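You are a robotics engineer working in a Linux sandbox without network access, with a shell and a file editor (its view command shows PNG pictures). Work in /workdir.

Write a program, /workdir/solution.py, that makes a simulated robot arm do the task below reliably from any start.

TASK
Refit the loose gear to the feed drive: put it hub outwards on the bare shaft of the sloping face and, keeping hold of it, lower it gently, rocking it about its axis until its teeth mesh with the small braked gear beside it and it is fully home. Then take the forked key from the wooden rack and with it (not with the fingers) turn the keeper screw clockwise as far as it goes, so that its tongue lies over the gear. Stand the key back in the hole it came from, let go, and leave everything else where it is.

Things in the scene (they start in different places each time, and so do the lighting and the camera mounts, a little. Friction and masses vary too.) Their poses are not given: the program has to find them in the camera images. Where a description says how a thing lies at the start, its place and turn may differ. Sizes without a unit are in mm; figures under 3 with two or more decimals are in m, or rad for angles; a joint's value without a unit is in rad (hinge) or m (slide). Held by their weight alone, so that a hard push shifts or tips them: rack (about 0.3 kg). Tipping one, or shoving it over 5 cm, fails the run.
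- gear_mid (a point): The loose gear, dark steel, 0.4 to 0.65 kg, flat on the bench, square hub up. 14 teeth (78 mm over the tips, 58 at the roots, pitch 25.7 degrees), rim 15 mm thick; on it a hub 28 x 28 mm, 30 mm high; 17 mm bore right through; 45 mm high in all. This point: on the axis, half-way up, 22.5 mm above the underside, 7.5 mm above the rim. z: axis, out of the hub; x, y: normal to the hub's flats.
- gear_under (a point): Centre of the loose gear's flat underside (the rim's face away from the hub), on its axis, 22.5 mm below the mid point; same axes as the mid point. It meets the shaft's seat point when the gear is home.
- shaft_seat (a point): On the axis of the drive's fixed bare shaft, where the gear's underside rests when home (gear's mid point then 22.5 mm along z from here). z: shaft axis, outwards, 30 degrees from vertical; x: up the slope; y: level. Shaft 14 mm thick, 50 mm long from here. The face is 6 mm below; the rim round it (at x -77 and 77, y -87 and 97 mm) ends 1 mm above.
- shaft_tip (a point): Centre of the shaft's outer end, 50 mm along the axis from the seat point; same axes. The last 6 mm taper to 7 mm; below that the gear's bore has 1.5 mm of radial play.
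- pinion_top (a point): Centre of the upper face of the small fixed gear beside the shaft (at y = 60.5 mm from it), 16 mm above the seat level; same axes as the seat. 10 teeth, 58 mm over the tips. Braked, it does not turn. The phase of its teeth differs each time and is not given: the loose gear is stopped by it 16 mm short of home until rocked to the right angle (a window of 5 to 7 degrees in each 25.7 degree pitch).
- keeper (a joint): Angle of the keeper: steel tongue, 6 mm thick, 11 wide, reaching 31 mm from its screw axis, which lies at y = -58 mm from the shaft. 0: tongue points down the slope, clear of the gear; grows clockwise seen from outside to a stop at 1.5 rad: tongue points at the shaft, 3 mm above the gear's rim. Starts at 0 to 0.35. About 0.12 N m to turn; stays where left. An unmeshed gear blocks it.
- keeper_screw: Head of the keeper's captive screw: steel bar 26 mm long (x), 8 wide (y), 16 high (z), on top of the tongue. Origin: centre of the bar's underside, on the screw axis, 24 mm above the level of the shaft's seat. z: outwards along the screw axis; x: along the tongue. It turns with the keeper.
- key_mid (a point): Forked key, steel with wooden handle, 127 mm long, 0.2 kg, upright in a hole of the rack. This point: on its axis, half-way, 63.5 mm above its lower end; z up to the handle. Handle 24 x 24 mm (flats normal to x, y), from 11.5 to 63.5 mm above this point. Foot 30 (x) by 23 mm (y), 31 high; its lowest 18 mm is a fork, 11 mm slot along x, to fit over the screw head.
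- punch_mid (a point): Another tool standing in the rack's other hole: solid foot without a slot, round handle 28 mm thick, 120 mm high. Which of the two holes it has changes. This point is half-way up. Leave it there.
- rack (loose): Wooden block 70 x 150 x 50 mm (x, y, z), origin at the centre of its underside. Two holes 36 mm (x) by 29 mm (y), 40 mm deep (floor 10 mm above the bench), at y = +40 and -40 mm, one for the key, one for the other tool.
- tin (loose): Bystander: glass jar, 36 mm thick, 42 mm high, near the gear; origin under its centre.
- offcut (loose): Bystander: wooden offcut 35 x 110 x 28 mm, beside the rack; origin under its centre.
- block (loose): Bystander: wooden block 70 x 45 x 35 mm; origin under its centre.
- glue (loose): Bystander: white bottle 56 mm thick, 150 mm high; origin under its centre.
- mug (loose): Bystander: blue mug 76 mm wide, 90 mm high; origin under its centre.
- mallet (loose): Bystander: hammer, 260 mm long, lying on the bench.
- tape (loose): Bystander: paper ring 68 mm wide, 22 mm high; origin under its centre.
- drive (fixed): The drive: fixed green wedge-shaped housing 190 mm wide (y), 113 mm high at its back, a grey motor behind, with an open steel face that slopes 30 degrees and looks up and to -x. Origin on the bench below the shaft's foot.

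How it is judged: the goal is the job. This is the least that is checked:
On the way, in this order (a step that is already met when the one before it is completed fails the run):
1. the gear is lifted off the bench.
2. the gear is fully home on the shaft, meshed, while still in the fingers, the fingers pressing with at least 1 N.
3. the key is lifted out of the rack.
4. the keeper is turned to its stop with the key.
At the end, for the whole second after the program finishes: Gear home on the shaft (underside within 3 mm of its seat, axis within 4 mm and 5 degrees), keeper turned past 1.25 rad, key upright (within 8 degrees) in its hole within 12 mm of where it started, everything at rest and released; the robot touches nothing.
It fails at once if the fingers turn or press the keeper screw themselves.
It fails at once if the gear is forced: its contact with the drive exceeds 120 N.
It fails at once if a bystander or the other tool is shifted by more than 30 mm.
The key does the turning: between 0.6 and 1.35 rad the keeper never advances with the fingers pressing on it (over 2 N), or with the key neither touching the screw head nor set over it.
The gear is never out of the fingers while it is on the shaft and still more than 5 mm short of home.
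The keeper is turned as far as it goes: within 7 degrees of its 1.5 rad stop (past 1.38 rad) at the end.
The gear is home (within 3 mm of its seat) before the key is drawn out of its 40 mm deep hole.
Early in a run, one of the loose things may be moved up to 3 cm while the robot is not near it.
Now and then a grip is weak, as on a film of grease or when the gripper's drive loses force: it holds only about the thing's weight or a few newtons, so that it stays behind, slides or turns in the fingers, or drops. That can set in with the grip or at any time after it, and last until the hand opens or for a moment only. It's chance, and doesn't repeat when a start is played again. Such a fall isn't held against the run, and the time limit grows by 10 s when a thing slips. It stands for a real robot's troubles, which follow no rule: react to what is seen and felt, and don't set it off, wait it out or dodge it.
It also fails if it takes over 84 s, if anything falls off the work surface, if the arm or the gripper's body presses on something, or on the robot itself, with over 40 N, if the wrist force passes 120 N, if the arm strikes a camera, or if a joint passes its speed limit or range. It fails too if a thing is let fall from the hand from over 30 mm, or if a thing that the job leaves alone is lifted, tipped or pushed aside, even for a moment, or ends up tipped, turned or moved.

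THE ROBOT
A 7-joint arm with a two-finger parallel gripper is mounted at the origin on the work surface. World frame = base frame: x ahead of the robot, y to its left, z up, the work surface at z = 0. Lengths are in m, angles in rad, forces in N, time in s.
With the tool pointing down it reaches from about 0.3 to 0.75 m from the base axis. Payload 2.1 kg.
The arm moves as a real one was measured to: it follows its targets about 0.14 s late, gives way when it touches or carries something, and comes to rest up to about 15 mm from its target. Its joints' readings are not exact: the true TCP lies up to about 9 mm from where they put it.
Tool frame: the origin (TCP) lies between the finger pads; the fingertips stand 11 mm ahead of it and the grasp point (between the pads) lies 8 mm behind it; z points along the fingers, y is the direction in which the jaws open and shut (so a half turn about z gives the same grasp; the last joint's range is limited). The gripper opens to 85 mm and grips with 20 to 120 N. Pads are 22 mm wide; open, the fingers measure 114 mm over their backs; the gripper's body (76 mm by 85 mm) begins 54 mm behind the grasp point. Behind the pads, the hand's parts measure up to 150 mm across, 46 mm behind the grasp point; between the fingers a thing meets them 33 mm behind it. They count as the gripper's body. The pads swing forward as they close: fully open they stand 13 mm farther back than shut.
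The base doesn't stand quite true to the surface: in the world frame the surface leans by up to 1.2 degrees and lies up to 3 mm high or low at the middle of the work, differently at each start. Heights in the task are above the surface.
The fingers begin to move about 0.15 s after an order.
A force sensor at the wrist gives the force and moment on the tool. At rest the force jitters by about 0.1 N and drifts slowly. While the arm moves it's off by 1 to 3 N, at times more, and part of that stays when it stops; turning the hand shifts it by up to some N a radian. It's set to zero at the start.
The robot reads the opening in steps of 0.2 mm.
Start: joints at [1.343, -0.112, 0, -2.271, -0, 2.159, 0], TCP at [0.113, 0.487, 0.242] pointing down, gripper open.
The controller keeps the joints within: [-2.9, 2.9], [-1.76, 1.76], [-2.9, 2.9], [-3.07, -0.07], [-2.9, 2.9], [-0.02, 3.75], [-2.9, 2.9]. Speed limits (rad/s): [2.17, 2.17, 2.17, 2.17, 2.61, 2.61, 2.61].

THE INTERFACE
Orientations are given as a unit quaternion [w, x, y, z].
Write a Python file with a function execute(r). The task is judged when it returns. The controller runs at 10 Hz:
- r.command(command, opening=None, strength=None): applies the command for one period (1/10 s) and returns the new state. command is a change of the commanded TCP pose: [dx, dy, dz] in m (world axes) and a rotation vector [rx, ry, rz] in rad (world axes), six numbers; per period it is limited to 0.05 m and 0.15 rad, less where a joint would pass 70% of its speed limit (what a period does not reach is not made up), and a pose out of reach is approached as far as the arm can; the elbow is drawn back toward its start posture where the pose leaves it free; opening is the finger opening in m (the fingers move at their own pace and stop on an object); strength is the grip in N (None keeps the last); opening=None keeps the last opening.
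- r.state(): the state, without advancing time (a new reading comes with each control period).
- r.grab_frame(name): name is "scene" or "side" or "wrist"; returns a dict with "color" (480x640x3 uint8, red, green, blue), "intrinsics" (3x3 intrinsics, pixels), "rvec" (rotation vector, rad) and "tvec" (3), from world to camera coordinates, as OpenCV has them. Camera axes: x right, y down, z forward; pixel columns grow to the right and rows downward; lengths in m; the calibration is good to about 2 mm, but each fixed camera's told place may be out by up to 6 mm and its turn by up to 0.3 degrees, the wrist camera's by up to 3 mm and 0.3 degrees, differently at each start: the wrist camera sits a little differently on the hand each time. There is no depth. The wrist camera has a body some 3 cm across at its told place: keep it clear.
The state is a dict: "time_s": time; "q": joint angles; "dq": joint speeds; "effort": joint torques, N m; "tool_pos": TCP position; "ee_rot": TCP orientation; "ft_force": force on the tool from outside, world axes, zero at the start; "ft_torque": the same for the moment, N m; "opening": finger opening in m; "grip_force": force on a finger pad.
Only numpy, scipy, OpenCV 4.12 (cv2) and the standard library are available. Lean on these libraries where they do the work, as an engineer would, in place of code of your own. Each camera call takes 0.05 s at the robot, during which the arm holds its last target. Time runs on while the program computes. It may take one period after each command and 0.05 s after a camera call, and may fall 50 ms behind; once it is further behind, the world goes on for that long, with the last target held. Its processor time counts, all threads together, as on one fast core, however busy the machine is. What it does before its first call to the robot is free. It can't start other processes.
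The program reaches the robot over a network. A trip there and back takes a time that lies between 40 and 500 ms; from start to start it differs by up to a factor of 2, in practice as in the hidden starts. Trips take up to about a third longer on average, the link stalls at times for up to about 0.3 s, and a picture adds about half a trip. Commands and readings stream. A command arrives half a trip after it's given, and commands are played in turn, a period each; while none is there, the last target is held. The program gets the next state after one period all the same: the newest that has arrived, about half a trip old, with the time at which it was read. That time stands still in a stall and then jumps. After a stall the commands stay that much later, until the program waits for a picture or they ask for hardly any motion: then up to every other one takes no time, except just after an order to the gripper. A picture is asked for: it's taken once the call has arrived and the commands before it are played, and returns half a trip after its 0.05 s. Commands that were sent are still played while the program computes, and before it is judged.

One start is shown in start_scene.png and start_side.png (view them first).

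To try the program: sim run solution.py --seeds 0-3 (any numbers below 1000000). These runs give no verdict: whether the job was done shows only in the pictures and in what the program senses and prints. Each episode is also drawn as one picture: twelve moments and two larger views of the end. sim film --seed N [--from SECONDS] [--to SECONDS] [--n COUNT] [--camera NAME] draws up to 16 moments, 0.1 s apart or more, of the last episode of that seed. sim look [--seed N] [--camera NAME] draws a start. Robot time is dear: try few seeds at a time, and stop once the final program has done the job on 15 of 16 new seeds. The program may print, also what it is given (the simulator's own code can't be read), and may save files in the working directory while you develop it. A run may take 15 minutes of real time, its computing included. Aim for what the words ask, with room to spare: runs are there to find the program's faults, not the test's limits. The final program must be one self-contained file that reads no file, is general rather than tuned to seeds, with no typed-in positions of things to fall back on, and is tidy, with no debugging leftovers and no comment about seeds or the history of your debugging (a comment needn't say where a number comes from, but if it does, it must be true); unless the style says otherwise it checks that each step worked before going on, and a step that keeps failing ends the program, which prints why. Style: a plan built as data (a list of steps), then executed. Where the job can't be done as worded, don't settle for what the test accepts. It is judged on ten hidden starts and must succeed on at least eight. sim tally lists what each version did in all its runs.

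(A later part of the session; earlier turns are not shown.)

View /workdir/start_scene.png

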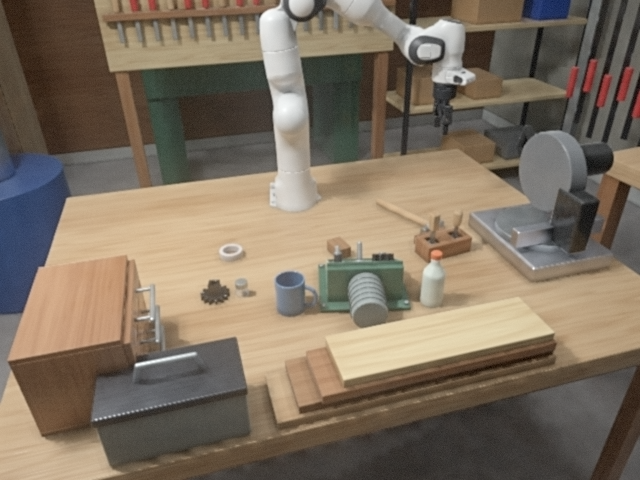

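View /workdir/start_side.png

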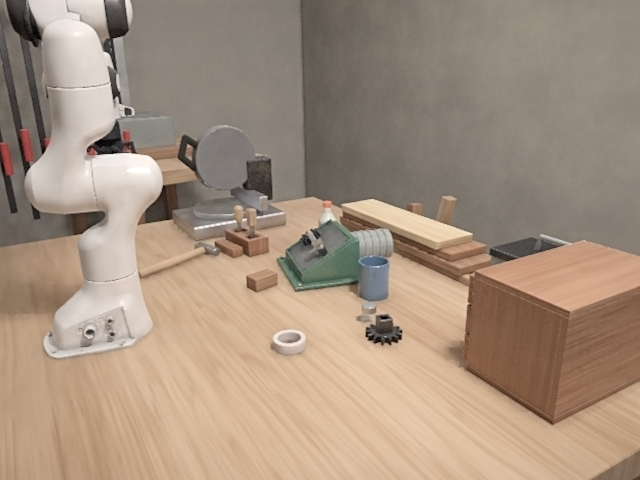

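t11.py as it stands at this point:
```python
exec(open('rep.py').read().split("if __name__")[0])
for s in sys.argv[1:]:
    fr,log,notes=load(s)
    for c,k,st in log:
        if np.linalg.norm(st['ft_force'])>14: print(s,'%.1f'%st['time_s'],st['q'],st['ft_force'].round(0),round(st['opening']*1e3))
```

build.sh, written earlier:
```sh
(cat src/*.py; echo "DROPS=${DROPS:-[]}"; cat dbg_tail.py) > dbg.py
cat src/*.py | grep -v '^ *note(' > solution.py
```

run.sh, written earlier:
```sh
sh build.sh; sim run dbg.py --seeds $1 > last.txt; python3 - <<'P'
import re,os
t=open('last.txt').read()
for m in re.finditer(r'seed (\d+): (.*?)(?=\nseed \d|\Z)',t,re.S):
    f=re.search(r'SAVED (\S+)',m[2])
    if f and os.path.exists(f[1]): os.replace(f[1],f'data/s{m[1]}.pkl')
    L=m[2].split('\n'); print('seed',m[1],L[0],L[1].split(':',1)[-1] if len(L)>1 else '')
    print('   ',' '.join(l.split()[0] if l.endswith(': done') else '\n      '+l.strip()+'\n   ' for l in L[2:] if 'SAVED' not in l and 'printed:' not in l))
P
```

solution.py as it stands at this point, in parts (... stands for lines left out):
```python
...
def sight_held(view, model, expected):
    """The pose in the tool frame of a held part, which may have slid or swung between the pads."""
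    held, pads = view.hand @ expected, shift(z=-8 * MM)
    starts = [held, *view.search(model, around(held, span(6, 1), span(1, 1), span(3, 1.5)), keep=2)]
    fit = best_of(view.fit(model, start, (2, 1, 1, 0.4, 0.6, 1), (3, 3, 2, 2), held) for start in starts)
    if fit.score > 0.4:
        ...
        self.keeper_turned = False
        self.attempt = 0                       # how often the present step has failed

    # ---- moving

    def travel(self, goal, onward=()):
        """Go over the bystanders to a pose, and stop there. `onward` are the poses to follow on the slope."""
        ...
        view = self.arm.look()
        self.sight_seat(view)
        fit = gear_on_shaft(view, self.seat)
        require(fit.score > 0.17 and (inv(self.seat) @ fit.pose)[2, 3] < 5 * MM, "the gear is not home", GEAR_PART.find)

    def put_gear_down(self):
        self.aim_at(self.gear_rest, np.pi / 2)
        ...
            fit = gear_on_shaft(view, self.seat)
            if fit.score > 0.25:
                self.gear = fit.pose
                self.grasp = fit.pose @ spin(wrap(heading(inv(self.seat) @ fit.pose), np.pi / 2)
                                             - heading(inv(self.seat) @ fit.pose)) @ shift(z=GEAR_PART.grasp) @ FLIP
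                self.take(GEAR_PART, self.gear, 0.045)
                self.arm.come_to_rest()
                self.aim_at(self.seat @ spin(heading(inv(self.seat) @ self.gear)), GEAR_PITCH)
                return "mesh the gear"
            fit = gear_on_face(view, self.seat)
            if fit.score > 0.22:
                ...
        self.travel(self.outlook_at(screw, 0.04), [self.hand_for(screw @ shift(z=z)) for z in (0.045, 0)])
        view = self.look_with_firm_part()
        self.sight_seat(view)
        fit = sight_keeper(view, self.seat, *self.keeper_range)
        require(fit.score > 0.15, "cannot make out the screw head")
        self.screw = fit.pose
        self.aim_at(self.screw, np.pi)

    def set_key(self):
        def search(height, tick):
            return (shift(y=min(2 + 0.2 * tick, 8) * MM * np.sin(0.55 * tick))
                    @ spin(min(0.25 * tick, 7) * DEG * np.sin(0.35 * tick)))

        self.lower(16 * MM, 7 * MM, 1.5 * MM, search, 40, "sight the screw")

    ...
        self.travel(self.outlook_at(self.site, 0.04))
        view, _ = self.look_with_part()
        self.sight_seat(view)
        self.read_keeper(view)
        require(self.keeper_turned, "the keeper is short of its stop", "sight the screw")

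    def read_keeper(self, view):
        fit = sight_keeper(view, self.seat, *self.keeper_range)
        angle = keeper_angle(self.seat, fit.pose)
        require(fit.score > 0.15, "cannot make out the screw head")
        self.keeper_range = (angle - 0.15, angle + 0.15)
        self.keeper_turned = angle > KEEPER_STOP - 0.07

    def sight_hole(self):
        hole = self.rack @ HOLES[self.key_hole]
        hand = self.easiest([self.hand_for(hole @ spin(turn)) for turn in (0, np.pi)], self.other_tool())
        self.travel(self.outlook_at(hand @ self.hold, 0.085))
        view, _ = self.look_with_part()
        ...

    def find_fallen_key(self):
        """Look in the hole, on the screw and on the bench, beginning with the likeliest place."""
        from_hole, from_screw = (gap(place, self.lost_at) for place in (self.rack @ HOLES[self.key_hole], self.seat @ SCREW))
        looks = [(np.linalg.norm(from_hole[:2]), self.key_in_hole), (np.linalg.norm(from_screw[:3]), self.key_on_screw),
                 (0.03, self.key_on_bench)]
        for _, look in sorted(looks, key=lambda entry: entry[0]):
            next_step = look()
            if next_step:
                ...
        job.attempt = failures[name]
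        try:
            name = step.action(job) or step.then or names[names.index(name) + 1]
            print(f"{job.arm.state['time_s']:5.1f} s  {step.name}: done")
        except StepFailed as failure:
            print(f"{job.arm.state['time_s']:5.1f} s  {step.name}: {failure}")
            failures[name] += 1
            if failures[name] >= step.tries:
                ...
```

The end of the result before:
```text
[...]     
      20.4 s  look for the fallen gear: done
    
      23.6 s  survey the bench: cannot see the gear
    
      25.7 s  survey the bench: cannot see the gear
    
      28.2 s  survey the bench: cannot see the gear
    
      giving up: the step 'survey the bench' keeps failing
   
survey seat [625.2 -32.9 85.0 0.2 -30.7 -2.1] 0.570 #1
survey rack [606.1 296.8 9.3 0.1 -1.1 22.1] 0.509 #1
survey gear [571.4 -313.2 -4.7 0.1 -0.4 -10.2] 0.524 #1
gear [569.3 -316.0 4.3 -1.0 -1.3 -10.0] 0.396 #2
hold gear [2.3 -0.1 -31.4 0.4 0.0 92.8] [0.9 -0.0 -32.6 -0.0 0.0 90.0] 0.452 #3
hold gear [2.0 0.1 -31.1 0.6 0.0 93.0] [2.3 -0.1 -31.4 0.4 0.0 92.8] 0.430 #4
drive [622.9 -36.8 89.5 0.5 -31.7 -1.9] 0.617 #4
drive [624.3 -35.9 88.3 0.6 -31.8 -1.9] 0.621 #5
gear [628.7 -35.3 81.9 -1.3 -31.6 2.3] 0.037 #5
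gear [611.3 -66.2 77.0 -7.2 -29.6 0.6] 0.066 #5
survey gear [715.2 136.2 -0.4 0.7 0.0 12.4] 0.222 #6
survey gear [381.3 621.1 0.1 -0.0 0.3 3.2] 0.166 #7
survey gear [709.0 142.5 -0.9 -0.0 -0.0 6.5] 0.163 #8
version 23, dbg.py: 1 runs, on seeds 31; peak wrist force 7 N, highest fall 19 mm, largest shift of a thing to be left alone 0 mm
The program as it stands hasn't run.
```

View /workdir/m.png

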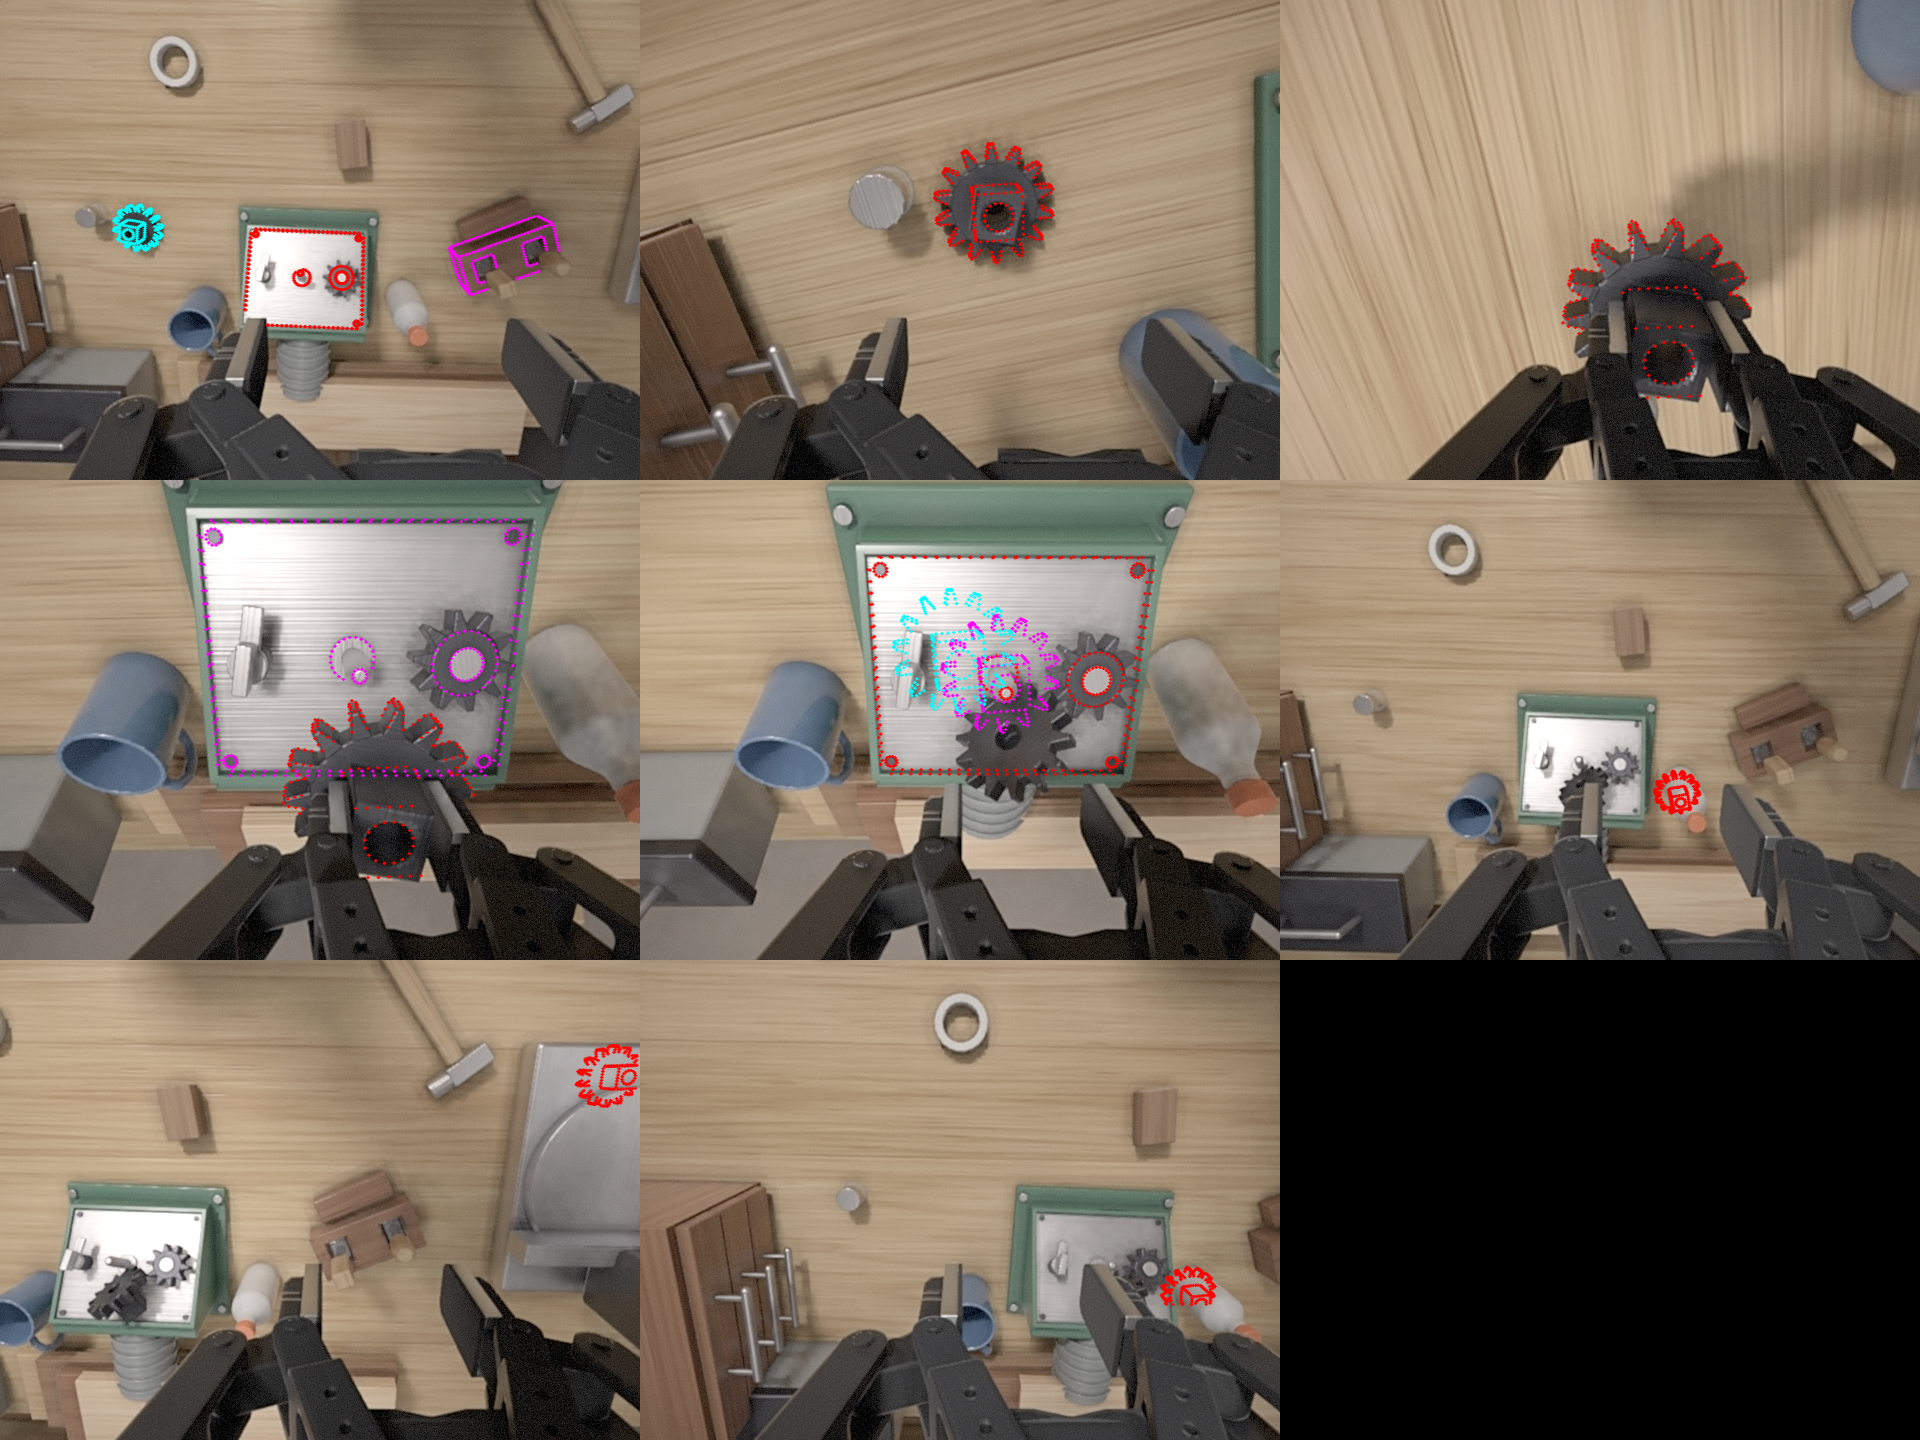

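```bash
cd /workdir && python3 - <<'P'
exec(open('ed.py').read())
sub(c,"around(held, span(6, 1), span(1, 1), span(3, 1.5)), keep=2)","around(held, span(6, 1), span(1, 1), span(2, 2), span(3, 3)), keep=2)")
P
DROPS='[["turn the keeper",24]]' sh run.sh 31; python3 rep.py 31 | grep -v '^r[eo]' | tail -14; python3 t11.py 31; sim tally | tail -2; python3 -c "
import cv2,numpy as np
m=cv2.imread('m.png'); print(m.shape); cv2.imwrite('m2.png',m[960:])"
```

View /workdir/m2.png

```text
seed 31 ran (62.13 s, 3.98 s of it while the program computed)  {'wrist_N': 14.51, 'joint_speed': 0.51}
    3.5 6.4 12.3 14.3 18.2 24.3 26.4 29.1 32.3 34.1 37.0 42.4 
      0.0 s HARNESS drop in turn the keeper
    47.4 48.6 53.3 58.8 60.5 
      the gear is home, the keeper is at its stop and the key stands in its hole
   
rack [601.3 294.1 9.0 0.2 -0.7 22.3] 0.552 #7
key [-1.8 -40.9 10.2 0.2 0.0 -0.3] 0.452 0.214
hold key [2.3 0.2 -96.8 -0.1 -0.3 0.7] [0.1 -0.0 -96.0 0.0 0.0 0.0] 0.417 #8
hold key [3.3 0.4 -97.3 -0.0 -0.4 0.6] [2.3 0.2 -96.8 -0.1 -0.3 0.7] 0.327 #9
drive [624.8 -36.4 89.1 0.3 -31.3 -1.9] 0.590 #9
keeper [-0.3 -0.6 -0.0 -0.0 0.0 170.5] 0.609 0.165
hold key [2.9 0.3 -97.2 0.0 -0.2 0.4] [3.3 0.4 -97.3 -0.0 -0.4 0.6] 0.348 #10
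hold key [6.1 -0.6 -105.5 -0.5 -0.0 4.7] [2.9 0.3 -97.2 0.0 -0.2 0.4] 0.478 #11
drive [624.1 -38.5 90.0 -0.4 -31.6 -2.1] 0.603 #11
keeper [-0.2 0.1 -0.0 0.0 -0.0 90.2] 0.573 1.567 #11
hold key [6.1 -0.6 -105.3 -0.8 -0.2 4.3] [6.1 -0.6 -105.5 -0.5 -0.0 4.7] 0.348 #12
rack [602.1 293.9 10.4 -0.1 -1.1 22.3] 0.569 #12
rack [602.3 294.0 10.7 -0.1 -0.8 22.3] 0.533 #13
end [-4.3 -0.3 0.1 -0.1 -0.1 -1.0] 0.449 0.362
31 24.6 [-0.22  0.27  0.19 -2.47  0.18  3.29 -0.27] [-13.   1.   6.] 26
version 24, dbg.py: 1 runs, on seeds 31; peak wrist force 14 N, highest fall 0 mm, largest shift of a thing to be left alone 2 mm
The program as it stands hasn't run.
(2400, 1920, 3)
```

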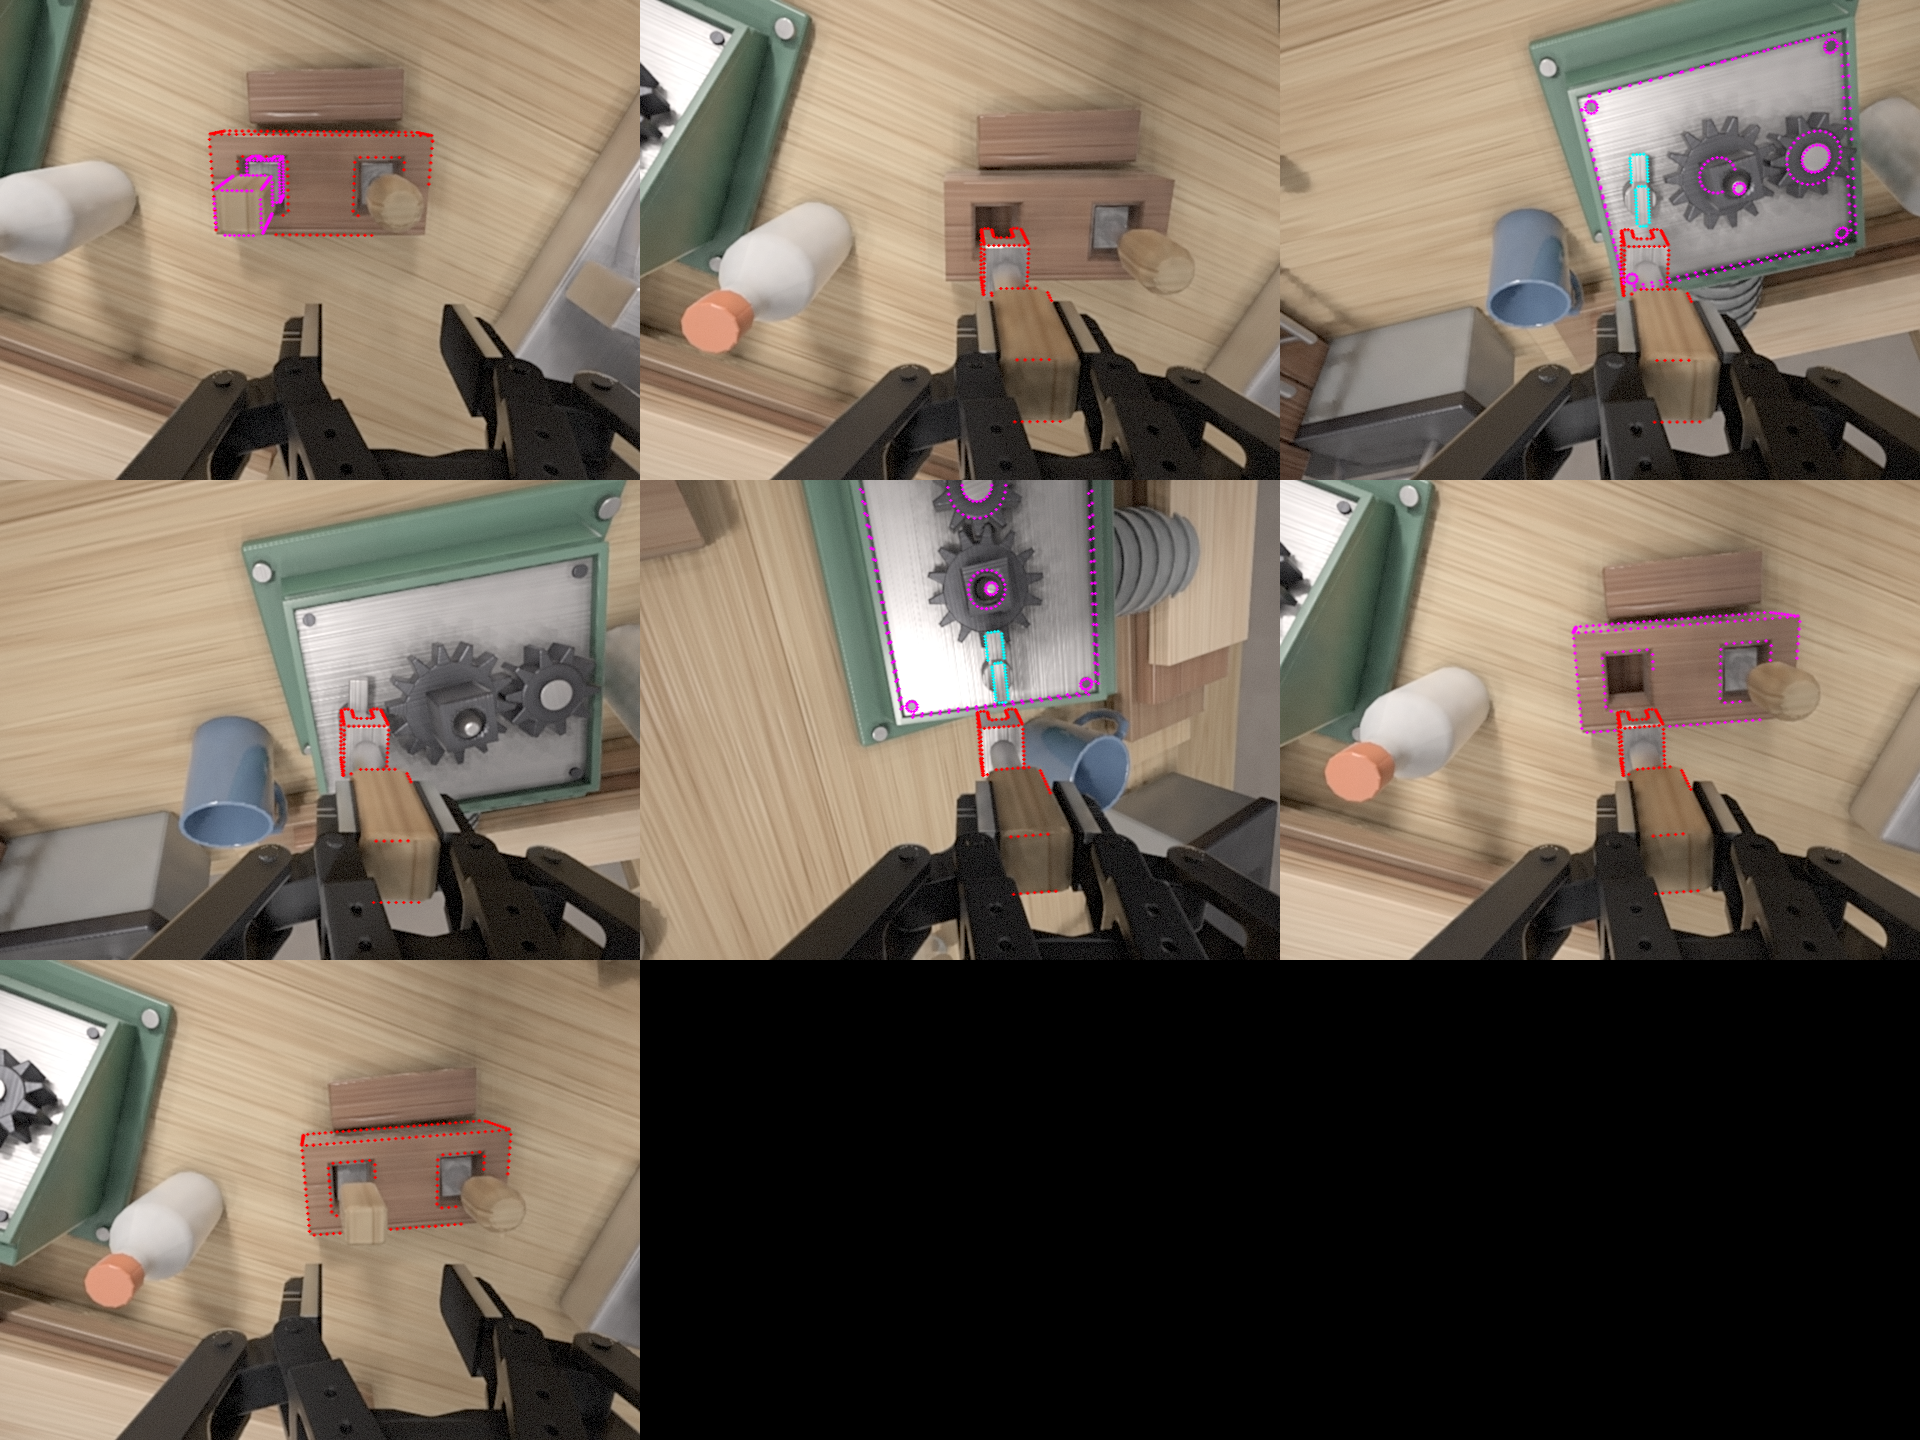

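```bash
cd /workdir && python3 - <<'P'
exec(open('ed.py').read())
sub(e,'''        require(fit.score > 0.17 and (inv(self.seat) @ fit.pose)[2, 3] < 5 * MM, "the gear is not home", GEAR_PART.find)
''','''        height = (inv(self.seat) @ fit.pose)[2, 3]
        require(fit.score > 0.17 and height < 4 * MM, "the gear is not home", GEAR_PART.find)
        self.report(f"the gear is seen {height / MM:+.1f} mm from its seat")
''')
between(e,"        self.read_keeper(view)\n","    def sight_hole",'''        fit = sight_keeper(view, self.seat, *self.keeper_range)
        angle = keeper_angle(self.seat, fit.pose)
        note("keeper", inv(self.seat @ SCREW) @ fit.pose, fit.score, angle, view)
        require(fit.score > 0.15, "cannot make out the screw head")
        self.report(f"the tongue is seen {(angle - KEEPER_STOP) / DEG:+.1f} degrees from pointing at the shaft")
        self.keeper_range = (angle - 0.15, angle + 0.15)
        self.keeper_turned = angle > KEEPER_STOP - 0.07
        require(self.keeper_turned, "the keeper is short of its stop", "sight the screw")

''')
sub(e,'''    # ---- moving
''','''    def report(self, text):
        print(f"{self.arm.state['time_s']:5.1f} s  {text}")

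    # ---- moving
''')
sub(e,'''print(f"{job.arm.state['time_s']:5.1f} s  {step.name}: done")''','''job.report(f"{step.name}: done")''')
sub(e,'''print(f"{job.arm.state['time_s']:5.1f} s  {step.name}: {failure}")''','''job.report(f"{step.name}: {failure}")''')
between(e,"        from_hole, from_screw =","        for _, look",'''        from_hole = gap(self.rack @ HOLES[self.key_hole], self.lost_at)[:2]
        from_screw = gap(self.seat @ SCREW, self.lost_at)[:3]
        looks = [(np.linalg.norm(from_hole), self.key_in_hole), (np.linalg.norm(from_screw), self.key_on_screw),
                 (0.03, self.key_on_bench)]
''')
between(e,"                self.grasp = fit.pose @ spin(wrap(","                return \"mesh the gear\"",'''                turn = heading(inv(self.seat) @ self.gear)
                self.grasp = self.gear @ spin(wrap(turn, np.pi / 2) - turn) @ shift(z=GEAR_PART.grasp) @ FLIP
                self.take(GEAR_PART, self.gear, 0.045)
                self.arm.come_to_rest()
                self.aim_at(self.seat @ spin(turn), GEAR_PITCH)
''')
P
sh build.sh; python3 - <<'P'
import ast,re,collections
s=open('solution.py').read(); t=ast.parse(s)
cnt=collections.Counter(re.findall(r'\w+',s))
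for n in ast.walk(t):
    if isinstance(n,(ast.FunctionDef,ast.ClassDef)) and cnt[n.name]<2: print('unused def',n.name)
    if isinstance(n,ast.Name) and isinstance(n.ctx,ast.Store) and cnt[n.id]<2: print('unused',n.id)
    if isinstance(n,ast.FunctionDef):
        st={x.id for x in ast.walk(n) if isinstance(x,ast.Name) and isinstance(x.ctx,ast.Store)}|{a.arg for a in n.args.args}; ld={x.id for x in ast.walk(n) if isinstance(x,ast.Name) and isinstance(x.ctx,ast.Load)}
        if st-ld-{'_','self'}: print(n.name,st-ld)
for i,l in enumerate(s.split('\n')):
    if len(l)>120: print(i,len(l),l)
print(len(s.split('\n')), re.findall(r'note|seed|DROP',s))
P
sed -n '/- the job/,$p' solution.py | head -c 29000
```

```text
unused def execute
search_level {'_', 'score'}
search {'height'}
release_key {'evidence'}
search {'height'}
1559 []
# ---------------------------------------------------------------- the job

OVERVIEWS = [shift(0.45, y, z) @ FLIP for y, z in ((0.02, 0.53), (0.25, 0.45), (-0.2, 0.45))]
CLEAR_HEIGHT = 0.175                           # what is carried passes above everything on the bench
GRIP_FORCE, OPENING = 100, 46 * MM
FORK_PLAY = 7 * DEG                            # the key turns this far each way before it drives the screw

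# `grasp` is the TCP's height on the part; `find` and `put_down` name the steps to go to after a slip.
Part = namedtuple("Part", "name model width weight grasp outline find put_down")
GEAR_PART = Part("gear", GEAR, 27 * MM, 5.0, 30 * MM, prism(circle(41), 0, 15),
                 "look for the fallen gear", "put the gear down")
KEY_PART = Part("key", KEY, 23.5 * MM, 1.9, 97 * MM, prism(rectangle(-17, 17, -13, 13), 0, 127),
                "look for the fallen key", "sight the hole")

# The hand as balls: centre in the tool frame and radius. The last is the camera.
HAND_SHAPE = [((0, side * y, z), radius) for side in (-1, 1)
              for y, z, radius in ((0.029, 0, 0.011), (0.03, -0.02, 0.012), (0.05, -0.055, 0.025))]
HAND_SHAPE += [((0, 0, -0.1), 0.047), ((0, 0, -0.16), 0.055), ((-0.083, 0.021, -0.135), 0.03)]


def require(condition, why, redo=None):
    if not condition:
        raise StepFailed(why, redo)


def cheapest(options, cost):
    costs = [cost(option) for option in options]
    require(min(costs) < np.inf, "the arm cannot reach it")
    return options[np.argmin(costs)]


def clearance(hand, obstacles):
    """The least distance between the hand and the bystanders, up to 3 cm."""
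    least = 0.03
    for centre, radius in HAND_SHAPE:
        x, y, z = apply(hand, centre)
        for thing in obstacles:
            beside = np.hypot(*(thing.centre - (x, y))) - thing.radius
            least = min(least, (np.hypot(max(beside, 0), z - thing.height) if z > thing.height else beside) - radius)
    return least


def raised(hand, z):
    return shift(z=max(0.0, z - hand[2, 3])) @ hand


def above(point, height):
    """A hand pose that looks down on a point of the bench."""
    return shift(*point[:2], height) @ spin(0.5 * np.arctan2(point[1], point[0])) @ shift(x=0.015) @ FLIP


def circling(first, growth, largest):
    """A search on a widening circle; sizes in mm."""
    def search(height, tick):
        radius = min(first + growth * tick, largest) * MM
        return shift(radius * np.cos(0.6 * tick), radius * np.sin(0.6 * tick))
    return search


class Job:
    """What is known of the scene, and the steps of the job. Each step checks its own outcome."""

    def __init__(self, robot):
        self.arm = Arm(robot)
        self.seat = self.gear = self.rack = self.key = self.screw = None
        self.key_hole = None                   # index in HOLES
        self.gear_rest = None                  # where the gear lay on the bench
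        self.obstacles = []
        self.grasp = None                      # the hand's pose for the next grasp
        self.part = self.hold = None           # the part in the fingers, and its pose in the tool frame
        self.site = None                       # where that part is to go
        self.lost_at = None                    # its pose when it slipped out
        self.keeper_range = (0.0, 0.46)
        self.keeper_turned = False
        self.attempt = 0                       # how often the present step has failed

    def report(self, text):
        print(f"{self.arm.state['time_s']:5.1f} s  {text}")

    # ---- moving

    def travel(self, goal, onward=()):
        """Go over the bystanders to a pose, and stop there. `onward` are the poses to follow on the slope."""
        arm, way = self.arm, []
        if np.linalg.norm(gap(arm.target, goal)[:2]) > 0.07:
            start, end = (raised(T, CLEAR_HEIGHT + max(self.hanging(T), 0.01)) for T in (arm.target, goal))
            way = [start] if start[2, 3] > arm.target[2, 3] + 2 * MM else []
            roll = self.roll_on_way(way, end, [goal, *onward]) if onward else 0.0
            if roll or end[2, 3] > goal[2, 3] + 2 * MM:
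                way.append(self.rolled(end, roll))
        arm.move(*way, goal)
        if not arm.come_to_rest():
            arm.move(goal)
            require(arm.come_to_rest(), "the hand does not get to where it is sent")
        arm.take_up_error()

    def rolled(self, hand, angle):
        return moved(hand, np.r_[0, 0, 0.025 * abs(angle), angle * self.seat[:3, 0]])

    def roll_on_way(self, way, end, onward):
        """Over the slope the wrist is nearly straight, and the arm may twist round at the shoulder, where it
        is stiff and near its limits. Rolling the hand aside on the way there prevents it: find by how much."""
        twists = {}
        for roll in (0.0, -0.5, 0.5, -0.9, 0.9):
            twists[roll] = max(self.arm.shoulder_twist([*way, self.rolled(end, roll)],
                                                       [self.rolled(T, error) for T in onward])
                               for error in (-0.02, 0.02))
            if twists[roll] < 0.6:
                break
        return min(twists, key=twists.get)

    def hanging(self, hand):
        """How far below the TCP the held part's underside is."""
        return hand[2, 3] - (hand @ self.hold)[2, 3] if self.part else 0.0

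    def glide(self, goal, speed):
        """Move in a straight line, feeding back the errors across it."""
        arm, start = self.arm, self.arm.target
        step = gap(start, goal)
        distance = np.linalg.norm(step[:3])
        count = int(distance / speed) + 1
        for k in range(1, count + 1):
            arm.tick(moved(start, step * k / count), across(step[:3] / distance) if k >= LAG - 1 else None)

    def easiest(self, hands, obstacles=()):
        """Of several poses for the hand, the one that is clear of bystanders and easy to reach."""
        def cost(hand):
            outward = np.linalg.norm(apply(hand, HAND_SHAPE[-1][0])[:2] - 0.7 * self.seat[:2, 3])
            room = clearance(hand, [*self.obstacles, *obstacles])
            return self.arm.strain(raised(hand, 0.2), hand) - 2500 * room + 100 * outward
        return cheapest(hands, cost)

    # ---- holding

    def take(self, part, place, standoff):
        """Come down along the fingers and close them on a part."""
        arm, axis = self.arm, self.grasp[:3, 2]
        arm.move(self.grasp @ shift(z=-standoff - 0.035), self.grasp @ shift(z=-standoff), opening=OPENING)
        self.glide(self.grasp, 6 * MM)
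        arm.wait(LAG - 2, across(axis))
        for _ in range(10):
            if np.linalg.norm(gap(arm.hand, self.grasp)[:3]) < 2 * MM or arm.state["ft_force"] @ axis < -8:
                break
            arm.tick(correct=np.eye(6))
        if gap(arm.hand, self.grasp)[:3] @ axis > 12 * MM:
            self.lost_at = place
            self.let_go(standoff)
            raise StepFailed(f"something is in the fingers' way at the {part.name}", part.find)
        arm.grip(0.0, GRIP_FORCE)
        ahead = (inv(self.grasp) @ arm.hand)[:3, 3] * (1, 0, 1)       # the pads centre the part along y
        self.part, self.hold = part, shift(*-ahead) @ inv(self.grasp) @ place
        if abs(arm.state["opening"] - part.width) > 2.5 * MM or arm.state["grip_force"] < 15:
            self.lost_at = place
            self.let_go(standoff)
            raise StepFailed(f"the fingers have no firm grip on the {part.name}'s flats", part.find)
        arm.load, arm.watch = part.weight, self.check_grip

    def check_grip(self):
        part = self.part
        if self.arm.state["opening"] < part.width - 3.5 * MM:
            self.lost_at = self.arm.hand @ self.hold
            self.let_go(0.06)
            raise StepFailed(f"the {part.name} slipped out of the fingers", part.find)

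    def let_go(self, distance):
        arm = self.arm
        self.part, arm.watch, arm.load = None, None, 0.0
        arm.stay()
        arm.grip(OPENING)
        arm.move(arm.target @ shift(z=-distance))

    def look_with_part(self):
        """A picture in which the held part's pose is measured afresh, and the part then blocked out.

        Also tells whether the part has slipped in the fingers since the last one.
        """
        view = self.arm.look()
        self.check_grip()
        fit = sight_held(view, self.part.model, self.hold)
        slipped = fit.score < 0.17
        if not slipped:
            change = gap(self.hold, fit.pose)
            slipped = np.linalg.norm(change[:3]) > 8 * MM or np.linalg.norm(change[3:5]) > 6 * DEG
            self.hold = fit.pose
        view.block_out(apply(view.hand @ self.hold, self.part.outline))
        return view, slipped

    def look_with_firm_part(self):
        view, slipped = self.look_with_part()
        require(not slipped, f"the {self.part.name} has slipped in the fingers", self.part.put_down)
        require(self.arm.state["grip_force"] > 15, "the grip has lost its force", self.part.put_down)
        return view

    def hand_for(self, place):
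        return place @ inv(self.hold)

    def held_pose(self):
        """Where the held part is, relative to its site."""
        return inv(self.site) @ self.arm.hand @ self.hold

    def aim_at(self, place, period):
        """Make a place the site, turned by the whole periods that ask the least turn of the hand."""
        turn = heading(inv(place) @ self.arm.target @ self.hold)
        self.site = place @ spin(turn - wrap(turn, period))

    def lower(self, top, bottom, speed, search, patience, redo, sway=None, in_view=True):
        """Lower the held part along the z axis of its site until it is felt to rest within `bottom` of it.

        It may first touch at the height `top`, and gets a steady run-up to there, since the arm is truest
        when it keeps moving. Where it comes to rest too early, it is pressed on lightly and moved about by
        `search(height, tick)` until it goes on.
        """
        arm, axis = self.arm, self.site[:3, 2]
        free_force, wanted = arm.state["ft_force"] @ axis, self.held_pose()[2, 3]
        if wanted > top:
            wanted = max(wanted, top + 30 * MM)
            arm.move(self.hand_for(self.site @ shift(z=wanted)))
        line, heights, stuck_at, searched, touched = np.eye(4), [], None, 0, False
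        for tick in range(150):
            now = self.held_pose()
            height, push = now[2, 3], arm.state["ft_force"] @ axis - free_force
            heights += [height] * arm.fresh
            still = height < top + 12 * MM and len(heights) > LAG and heights[-3] - height < 0.7 * MM
            if stuck_at is None and (push > 8 or still and (push > 3 or height - wanted > 11 * MM)):
                arm.tick(self.hand_for(self.site @ line @ shift(z=height - 4 * MM)))
                if in_view:
                    self.look_with_part()
                height = self.held_pose()[2, 3]
                if height < bottom:
                    return
                stuck_at, wanted, searched, touched = height, height - 5 * MM, 0, True
            elif stuck_at is not None and height < stuck_at - 2.5 * MM:
                line, stuck_at, heights = shift(*now[:2, 3]) @ spin(heading(now)), None, []
            if stuck_at is None:
                wanted -= speed if max(wanted, height - LAG * speed) > 4 * MM else 0.7 * MM
                offset = sway(height, tick) if sway else np.eye(4)
            else:
                wanted = np.clip(wanted + 0.2 * MM * np.clip(push - 3, -3, 4), height - 9 * MM, height)
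                searched += 1
                offset = search(stuck_at, searched)
            if searched > patience or wanted < -35 * MM:
                break
            free = not touched and height > top / 2 and tick > 8
            arm.tick(self.hand_for(self.site @ line @ shift(z=wanted) @ offset), across(axis) if free else None)
        arm.stay()
        self.glide(shift(*axis * max(top + 20 * MM - height, 10 * MM)) @ arm.target, 5 * MM)
        raise StepFailed(f"the {self.part.name} stopped {height / MM:.0f} mm short", redo)

    def sight_seat(self, view):
        fit = sight_drive(view, self.seat)
        require(fit.score > 0.25, "cannot make out the drive")
        self.seat = fit.pose

    def sight_rack(self, view):
        fit = spot_rack(view, self.rack)
        require(fit.score > 0.26, "cannot make out the rack")
        self.rack = fit.pose

    # ---- the steps with the gear

    def survey(self):
        arm = self.arm
        if arm.mount is None:
            arm.look()
        arm.move(OVERVIEWS[self.attempt % len(OVERVIEWS)])
        arm.come_to_rest()
        view = arm.look()
        self.obstacles = self.obstacles or spot_obstacles(view)
        missing = []
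        for name, spot, least in (("seat", spot_drive, 0.25), ("rack", spot_rack, 0.26), ("gear", spot_gear, 0.31)):
            if getattr(self, name) is None:
                fit = spot(view)
                if fit.score > least:
                    setattr(self, name, fit.pose)
                else:
                    missing.append(name)
            if name == "seat" and self.seat is not None:
                view.block_out(apply(self.seat, DRIVE_FACE))
        require(not missing, "cannot see the " + " or the ".join(missing))

    def choose_gear_grasp(self, obstacles):
        hands = [self.gear @ spin(k * np.pi / 2) @ shift(z=GEAR_PART.grasp) @ FLIP for k in range(4)]
        self.grasp = self.easiest(hands, obstacles)

    def find_gear(self):
        self.travel(above(self.gear[:3, 3], 0.15))
        view = self.arm.look()
        fit = sight_gear(view, self.gear[:3, 3])
        if fit.score < 0.22:
            self.gear = None
            raise StepFailed("the gear is not where it seemed to be", "survey the bench")
        self.gear = self.gear_rest = fit.pose
        self.choose_gear_grasp(spot_jar(view, self.gear))

    def grasp_gear(self):
        self.take(GEAR_PART, self.gear, 0.045)

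    def lift_gear(self):
        arm = self.arm
        self.glide(arm.target @ shift(z=-0.02), 5 * MM)
        arm.move(arm.target @ shift(z=-0.03))
        arm.come_to_rest()
        self.look_with_firm_part()

    def sight_shaft(self):
        home = self.seat @ shift(z=GEAR_PART.grasp) @ FLIP
        self.travel(home @ shift(0.04, 0, -0.08), [home @ shift(z=-0.08), home])
        view = self.look_with_firm_part()
        self.sight_seat(view)
        self.aim_at(self.seat @ spin(meshing_turn(view, self.seat)), GEAR_PITCH)

    def mesh_gear(self):
        def search(height, tick):
            if height > 30 * MM:               # on the shaft's tip
                return circling(3, 0.4, 11)(height, tick)
            return spin(min(4 + 0.4 * tick, 17) * DEG * np.sin(2.4 * np.sqrt(tick + 6) - 5.9))

        def rock(height, tick):
            return spin(2 * DEG * np.sin(0.9 * tick) * (14 * MM < height < 32 * MM))

        self.lower(52 * MM, 6 * MM, 2 * MM, search, 60, "sight the shaft", rock)
        require(self.arm.state["grip_force"] > 1.5, "the fingers do not press on the gear", GEAR_PART.find)

    def release_gear(self):
        self.lost_at = self.arm.hand @ self.hold
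        self.let_go(0.07)
        self.arm.come_to_rest()
        view = self.arm.look()
        self.sight_seat(view)
        fit = gear_on_shaft(view, self.seat)
        height = (inv(self.seat) @ fit.pose)[2, 3]
        require(fit.score > 0.17 and height < 4 * MM, "the gear is not home", GEAR_PART.find)
        self.report(f"the gear is seen {height / MM:+.1f} mm from its seat")

    def put_gear_down(self):
        self.aim_at(self.gear_rest, np.pi / 2)
        self.travel(self.hand_for(self.site @ shift(z=0.05)))
        self.look_with_part()
        self.lower(0, 40 * MM, 3 * MM, None, 0, None, in_view=False)
        self.gear = self.gear_rest
        self.let_go(0.06)

    def find_fallen_gear(self):
        """It may be on the shaft, elsewhere on the drive, or on the bench."""
        if self.part:
            self.lost_at = self.arm.hand @ self.hold
            self.let_go(0.06)
        point = self.lost_at[:3, 3]
        if np.linalg.norm(point[:2] - self.seat[:2, 3]) < 0.13:
            self.travel(self.seat @ shift(0.02, 0, 0.14) @ FLIP)
            view = self.arm.look()
            self.sight_seat(view)
            fit = gear_on_shaft(view, self.seat)
            if fit.score > 0.25:
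                self.gear = fit.pose
                turn = heading(inv(self.seat) @ self.gear)
                self.grasp = self.gear @ spin(wrap(turn, np.pi / 2) - turn) @ shift(z=GEAR_PART.grasp) @ FLIP
                self.take(GEAR_PART, self.gear, 0.045)
                self.arm.come_to_rest()
                self.aim_at(self.seat @ spin(turn), GEAR_PITCH)
                return "mesh the gear"
            fit = gear_on_face(view, self.seat)
            if fit.score > 0.22:
                self.gear = fit.pose
                posts = ((0, 0, 0.05), (0, -0.058, 0.04))
                self.choose_gear_grasp([Obstacle(p[:2], 0.015, p[2]) for p in apply(self.seat, posts)])
                return "grasp the gear"
        self.gear = shift(*point[:2], self.gear_rest[2, 3]) if point[2] < 0.08 else None
        return "survey the bench" if self.gear is None else "find the gear"

    # ---- the steps with the key

    def other_tool(self):
        return [Obstacle((self.rack @ HOLES[1 - self.key_hole])[:2, 3], 0.014, 0.13)]

    def rack_outlook(self):
        square = shift(*self.rack[:3, 3]) @ spin(wrap(heading(self.rack), np.pi))
        return square @ shift(0.02 - 0.025 * self.attempt, 0.02, 0.2) @ FLIP

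    def find_key(self):
        self.travel(self.rack_outlook())
        view = self.arm.look()
        self.sight_rack(view)
        key, hole, evidence = sight_key(view, self.rack)
        require(key.score > 0.18 and evidence > 0.12, "cannot tell the key from the other tool")
        self.key, self.key_hole = key.pose, hole
        self.choose_key_grasp()

    def choose_key_grasp(self):
        self.grasp = self.easiest([self.key @ spin(turn) @ shift(z=KEY_PART.grasp) @ FLIP for turn in (0, np.pi)])

    def grasp_key(self):
        self.take(KEY_PART, self.key, 0.052)

    def lift_key(self):
        arm, lying = self.arm, lean(self.key) > 50 * DEG
        up = np.array([0, 0, 1]) if lying else self.key[:3, 2]
        self.glide(shift(*0.04 * up) @ arm.target, 6 * MM)
        arm.move(shift(*0.03 * up) @ arm.target)
        arm.come_to_rest()
        self.look_with_firm_part()
        if lying:
            return "stand the key on the bench"
        return "sight the hole" if self.keeper_turned else "sight the screw"

    def outlook_at(self, place, height):
        """The hand's pose that holds the key above a place, and a little aside so as not to hide it."""
        hand = self.hand_for(place @ shift(z=height))
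        aside = hand[:3, 0] - place[:3, 2] * (hand[:3, 0] @ place[:3, 2])
        return shift(*0.024 * aside / np.linalg.norm(aside)) @ hand

    def sight_screw(self):
        angle = np.mean(self.keeper_range)

        def cost(screw):
            turning = [self.hand_for(screw @ spin(-k * (KEEPER_STOP + 0.2 - angle) / 2)) for k in range(3)]
            return self.arm.strain(self.outlook_at(screw, 0.04), *turning)

        screw = cheapest([self.seat @ SCREW @ spin(turn - angle) for turn in (0, np.pi)], cost)
        self.travel(self.outlook_at(screw, 0.04), [self.hand_for(screw @ shift(z=z)) for z in (0.045, 0)])
        view = self.look_with_firm_part()
        self.sight_seat(view)
        fit = sight_keeper(view, self.seat, *self.keeper_range)
        require(fit.score > 0.15, "cannot make out the screw head")
        self.screw = fit.pose
        self.aim_at(self.screw, np.pi)

    def set_key(self):
        def search(height, tick):
            return (shift(y=min(2 + 0.2 * tick, 8) * MM * np.sin(0.55 * tick))
                    @ spin(min(0.25 * tick, 7) * DEG * np.sin(0.35 * tick)))

        self.lower(16 * MM, 7 * MM, 1.5 * MM, search, 40, "sight the screw")

    def turn_keeper(self):
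        """Turn, with the fork just clear of the tongue, until the stop is felt; then ease off and draw the key."""
        arm, axis = self.arm, self.site[:3, 2]
        centre = self.site @ shift(z=self.held_pose()[2, 3] + 2 * MM)
        to_stop = KEEPER_STOP - keeper_angle(self.seat, self.screw) + FORK_PLAY
        self.keeper_range = (0.0, KEEPER_STOP + 0.1)
        arm.move(self.hand_for(centre))
        free_torque = arm.state["ft_torque"] @ axis
        count = int(5 + 11 * to_stop)
        turns = [to_stop * ease(k / count) for k in range(1, count + 1)] + list(to_stop + np.arange(1, 22) * 0.6 * DEG)
        for turn in turns:
            arm.tick(self.hand_for(centre @ spin(-turn)))
            torque = arm.state["ft_torque"] @ axis - free_torque
            if torque > (0.4 if turn > to_stop else 1.0):
                break
        slack = centre @ spin(heading(self.held_pose()) + 0.8 * FORK_PLAY)
        arm.move(self.hand_for(slack))
        self.glide(self.hand_for(slack @ shift(z=0.024)), 4 * MM)
        self.site = slack

    def check_keeper(self):
        self.travel(self.outlook_at(self.site, 0.04))
        view, _ = self.look_with_part()
        self.sight_seat(view)
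        fit = sight_keeper(view, self.seat, *self.keeper_range)
        angle = keeper_angle(self.seat, fit.pose)
        require(fit.score > 0.15, "cannot make out the screw head")
        self.report(f"the tongue is seen {(angle - KEEPER_STOP) / DEG:+.1f} degrees from pointing at the shaft")
        self.keeper_range = (angle - 0.15, angle + 0.15)
        self.keeper_turned = angle > KEEPER_STOP - 0.07
        require(self.keeper_turned, "the keeper is short of its stop", "sight the screw")

    def sight_hole(self):
        hole = self.rack @ HOLES[self.key_hole]
        hand = self.easiest([self.hand_for(hole @ spin(turn)) for turn in (0, np.pi)], self.other_tool())
        self.travel(self.outlook_at(hand @ self.hold, 0.085))
        view, _ = self.look_with_part()
        self.sight_rack(view)
        self.aim_at(self.rack @ HOLES[self.key_hole], np.pi)

    def stand_key(self):
        self.lower(40 * MM, 26 * MM, 3 * MM, circling(2, 0.25, 7), 30, "sight the hole", in_view=False)

    def release_key(self):
        self.lost_at = self.arm.hand @ self.hold
        self.let_go(0.09)
        self.arm.come_to_rest()
        view = self.arm.look()
        self.sight_rack(view)
        key, hole, evidence = sight_key(view, self.rack)
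        require(key.score > 0.18 and hole == self.key_hole, "the key does not stand in its hole", KEY_PART.find)
        if not self.keeper_turned:
            self.key = key.pose
            self.choose_key_grasp()
            return "grasp the key"

    def find_fallen_key(self):
        """Look in the hole, on the screw and on the bench, beginning with the likeliest place."""
        from_hole = gap(self.rack @ HOLES[self.key_hole], self.lost_at)[:2]
        from_screw = gap(self.seat @ SCREW, self.lost_at)[:3]
        looks = [(np.linalg.norm(from_hole), self.key_in_hole), (np.linalg.norm(from_screw), self.key_on_screw),
                 (0.03, self.key_on_bench)]
        for _, look in sorted(looks, key=lambda entry: entry[0]):
            next_step = look()
            if next_step:
                return next_step
        raise StepFailed("cannot see the key")

    def key_in_hole(self):
        self.travel(self.rack_outlook())
        view = self.arm.look()
        self.sight_rack(view)
        key, hole, evidence = sight_key(view, self.rack)
        if key.score > 0.18 and evidence > 0.12 and hole == self.key_hole:
            self.key = key.pose
            self.choose_key_grasp()
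            return "finish" if self.keeper_turned else "grasp the key"

    def key_on_screw(self):
        screw = self.seat @ SCREW
        return self.key_standing_at(screw @ spin(heading(inv(screw) @ self.lost_at)), 8)

    def key_standing_at(self, place, tilt):
        self.travel(self.easiest([place @ spin(turn) @ shift(-0.015, 0, 0.18) @ FLIP for turn in (0, np.pi)]))
        view = self.arm.look()
        fit = standing_key(view, place, tilt)
        if fit.score > 0.28:
            self.key = fit.pose
            self.choose_key_grasp()
            return "grasp the key"

    def key_on_bench(self):
        self.travel(OVERVIEWS[self.attempt])
        view = self.arm.look()
        for place in ((shift(z=self.rack[2, 3]),), (self.seat, self.seat[:3, 3], 0.1)):
            fit = lying_key(view, *place)
            if fit.score > 0.28:
                self.key = fit.pose
                return "sight the fallen key"

    def sight_fallen_key(self):
        """A closer look, and a grasp that slants from the handle's end as far as the arm comfortably can."""
        def grasp():
            side = max((self.key @ spin(k * np.pi / 2) for k in range(4)), key=lambda T: T[2, 0])
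            hands = [side @ shift(0.005, 0, 0.098) @ pitch(slant * DEG) @ spin(np.pi) @ FLIP for slant in (50, 62, 74)]
            return cheapest(hands, lambda hand: self.arm.strain(hand @ shift(z=-0.09), hand) - 40 * hand[2, 2])

        self.travel(grasp() @ shift(z=-0.09))
        view = self.arm.look()
        fit = fit_lying_key(view, view.search(KEY, around(self.key, span(9, 1.5), span(9, 1.5), span(9, 1.5)))[0])
        require(fit.score > 0.22 and looks_like_key(view, fit.pose), "cannot make out the key", KEY_PART.find)
        self.key = fit.pose
        self.grasp = grasp()

    def stand_key_on_bench(self):
        """A key picked up lying is held aslant. Stand it where there is room, to be taken afresh from above."""
        point = apply(self.key, (0, 0, 0.04)) if self.key[2, 3] < 0.04 else self.gear_rest[:3, 3]
        spot = shift(*point[:2], self.rack[2, 3])
        fixtures = [Obstacle(self.seat[:2, 3], 0.11, 0.13), *self.other_tool()]
        self.site = self.easiest([self.hand_for(spot @ spin(k * 30 * DEG)) for k in range(12)], fixtures) @ self.hold
        self.travel(self.hand_for(self.site @ shift(z=0.03)))
        self.lower(0, 30 * MM, 3 * MM, None, 0, None, in_view=False)
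        self.lost_at = self.arm.hand @ self.hold
        self.let_go(0.06)
        self.arm.move(raised(self.arm.target, 0.19))
        place = shift(*self.lost_at[:2, 3], spot[2, 3]) @ spin(heading(self.lost_at))
        require(self.key_standing_at(place, 0), "the key does not stand", KEY_PART.find)


# A step that went well leads to the step it returns, else to its `then`, else to the next in the list.
Step = namedtuple("Step", "name action tries then", defaults=(3, None))
PLAN = [
    Step("survey the bench", Job.survey),
    Step("find the gear", Job.find_gear),
    Step("grasp the gear", Job.grasp_gear),
    Step("lift the gear", Job.lift_gear),
    Step("sight the shaft", Job.sight_shaft),
    Step("mesh the gear", Job.mesh_gear),
    Step("release the gear", Job.release_gear),
    Step("find the key", Job.find_key),
    Step("grasp the key", Job.grasp_key),
    Step("lift the key", Job.lift_key),
    Step("sight the screw", Job.sight_screw),
    Step("set the key on the screw", Job.set_key),
    Step("turn the keeper", Job.turn_keeper),
    Step("check the keeper", Job.check_keeper),
    Step("sight the hole", Job.sight_hole),
    Step("stand the key", Job.stand_key),
    Step("release the key", Job.release_key, then="finish"),
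    # These are reached only after a slip.
    Step("put the gear down", Job.put_gear_down, then="find the gear"),
    Step("look for the fallen gear", Job.find_fallen_gear),
    Step("look for the fallen key", Job.find_fallen_key),
    Step("sight the fallen key", Job.sight_fallen_key, tries=2, then="grasp the key"),
    Step("stand the key on the bench", Job.stand_key_on_bench, tries=2, then="grasp the key"),
]


def execute(r):
    job = Job(r)
    names = [step.name for step in PLAN]
    failures = dict.fromkeys(names, 0)
    name = names[0]
    while name != "finish":
        step = PLAN[names.index(name)]
        job.attempt = failures[name]
        try:
            name = step.action(job) or step.then or names[names.index(name) + 1]
            job.report(f"{step.name}: done")
        except StepFailed as failure:
            job.report(f"{step.name}: {failure}")
            failures[name] += 1
            if failures[name] >= step.tries:
                print(f"giving up: the step '{name}' keeps failing")
                return
            name = failure.redo or name
    print("the gear is home, the keeper is at its stop and the key stands in its hole")
```

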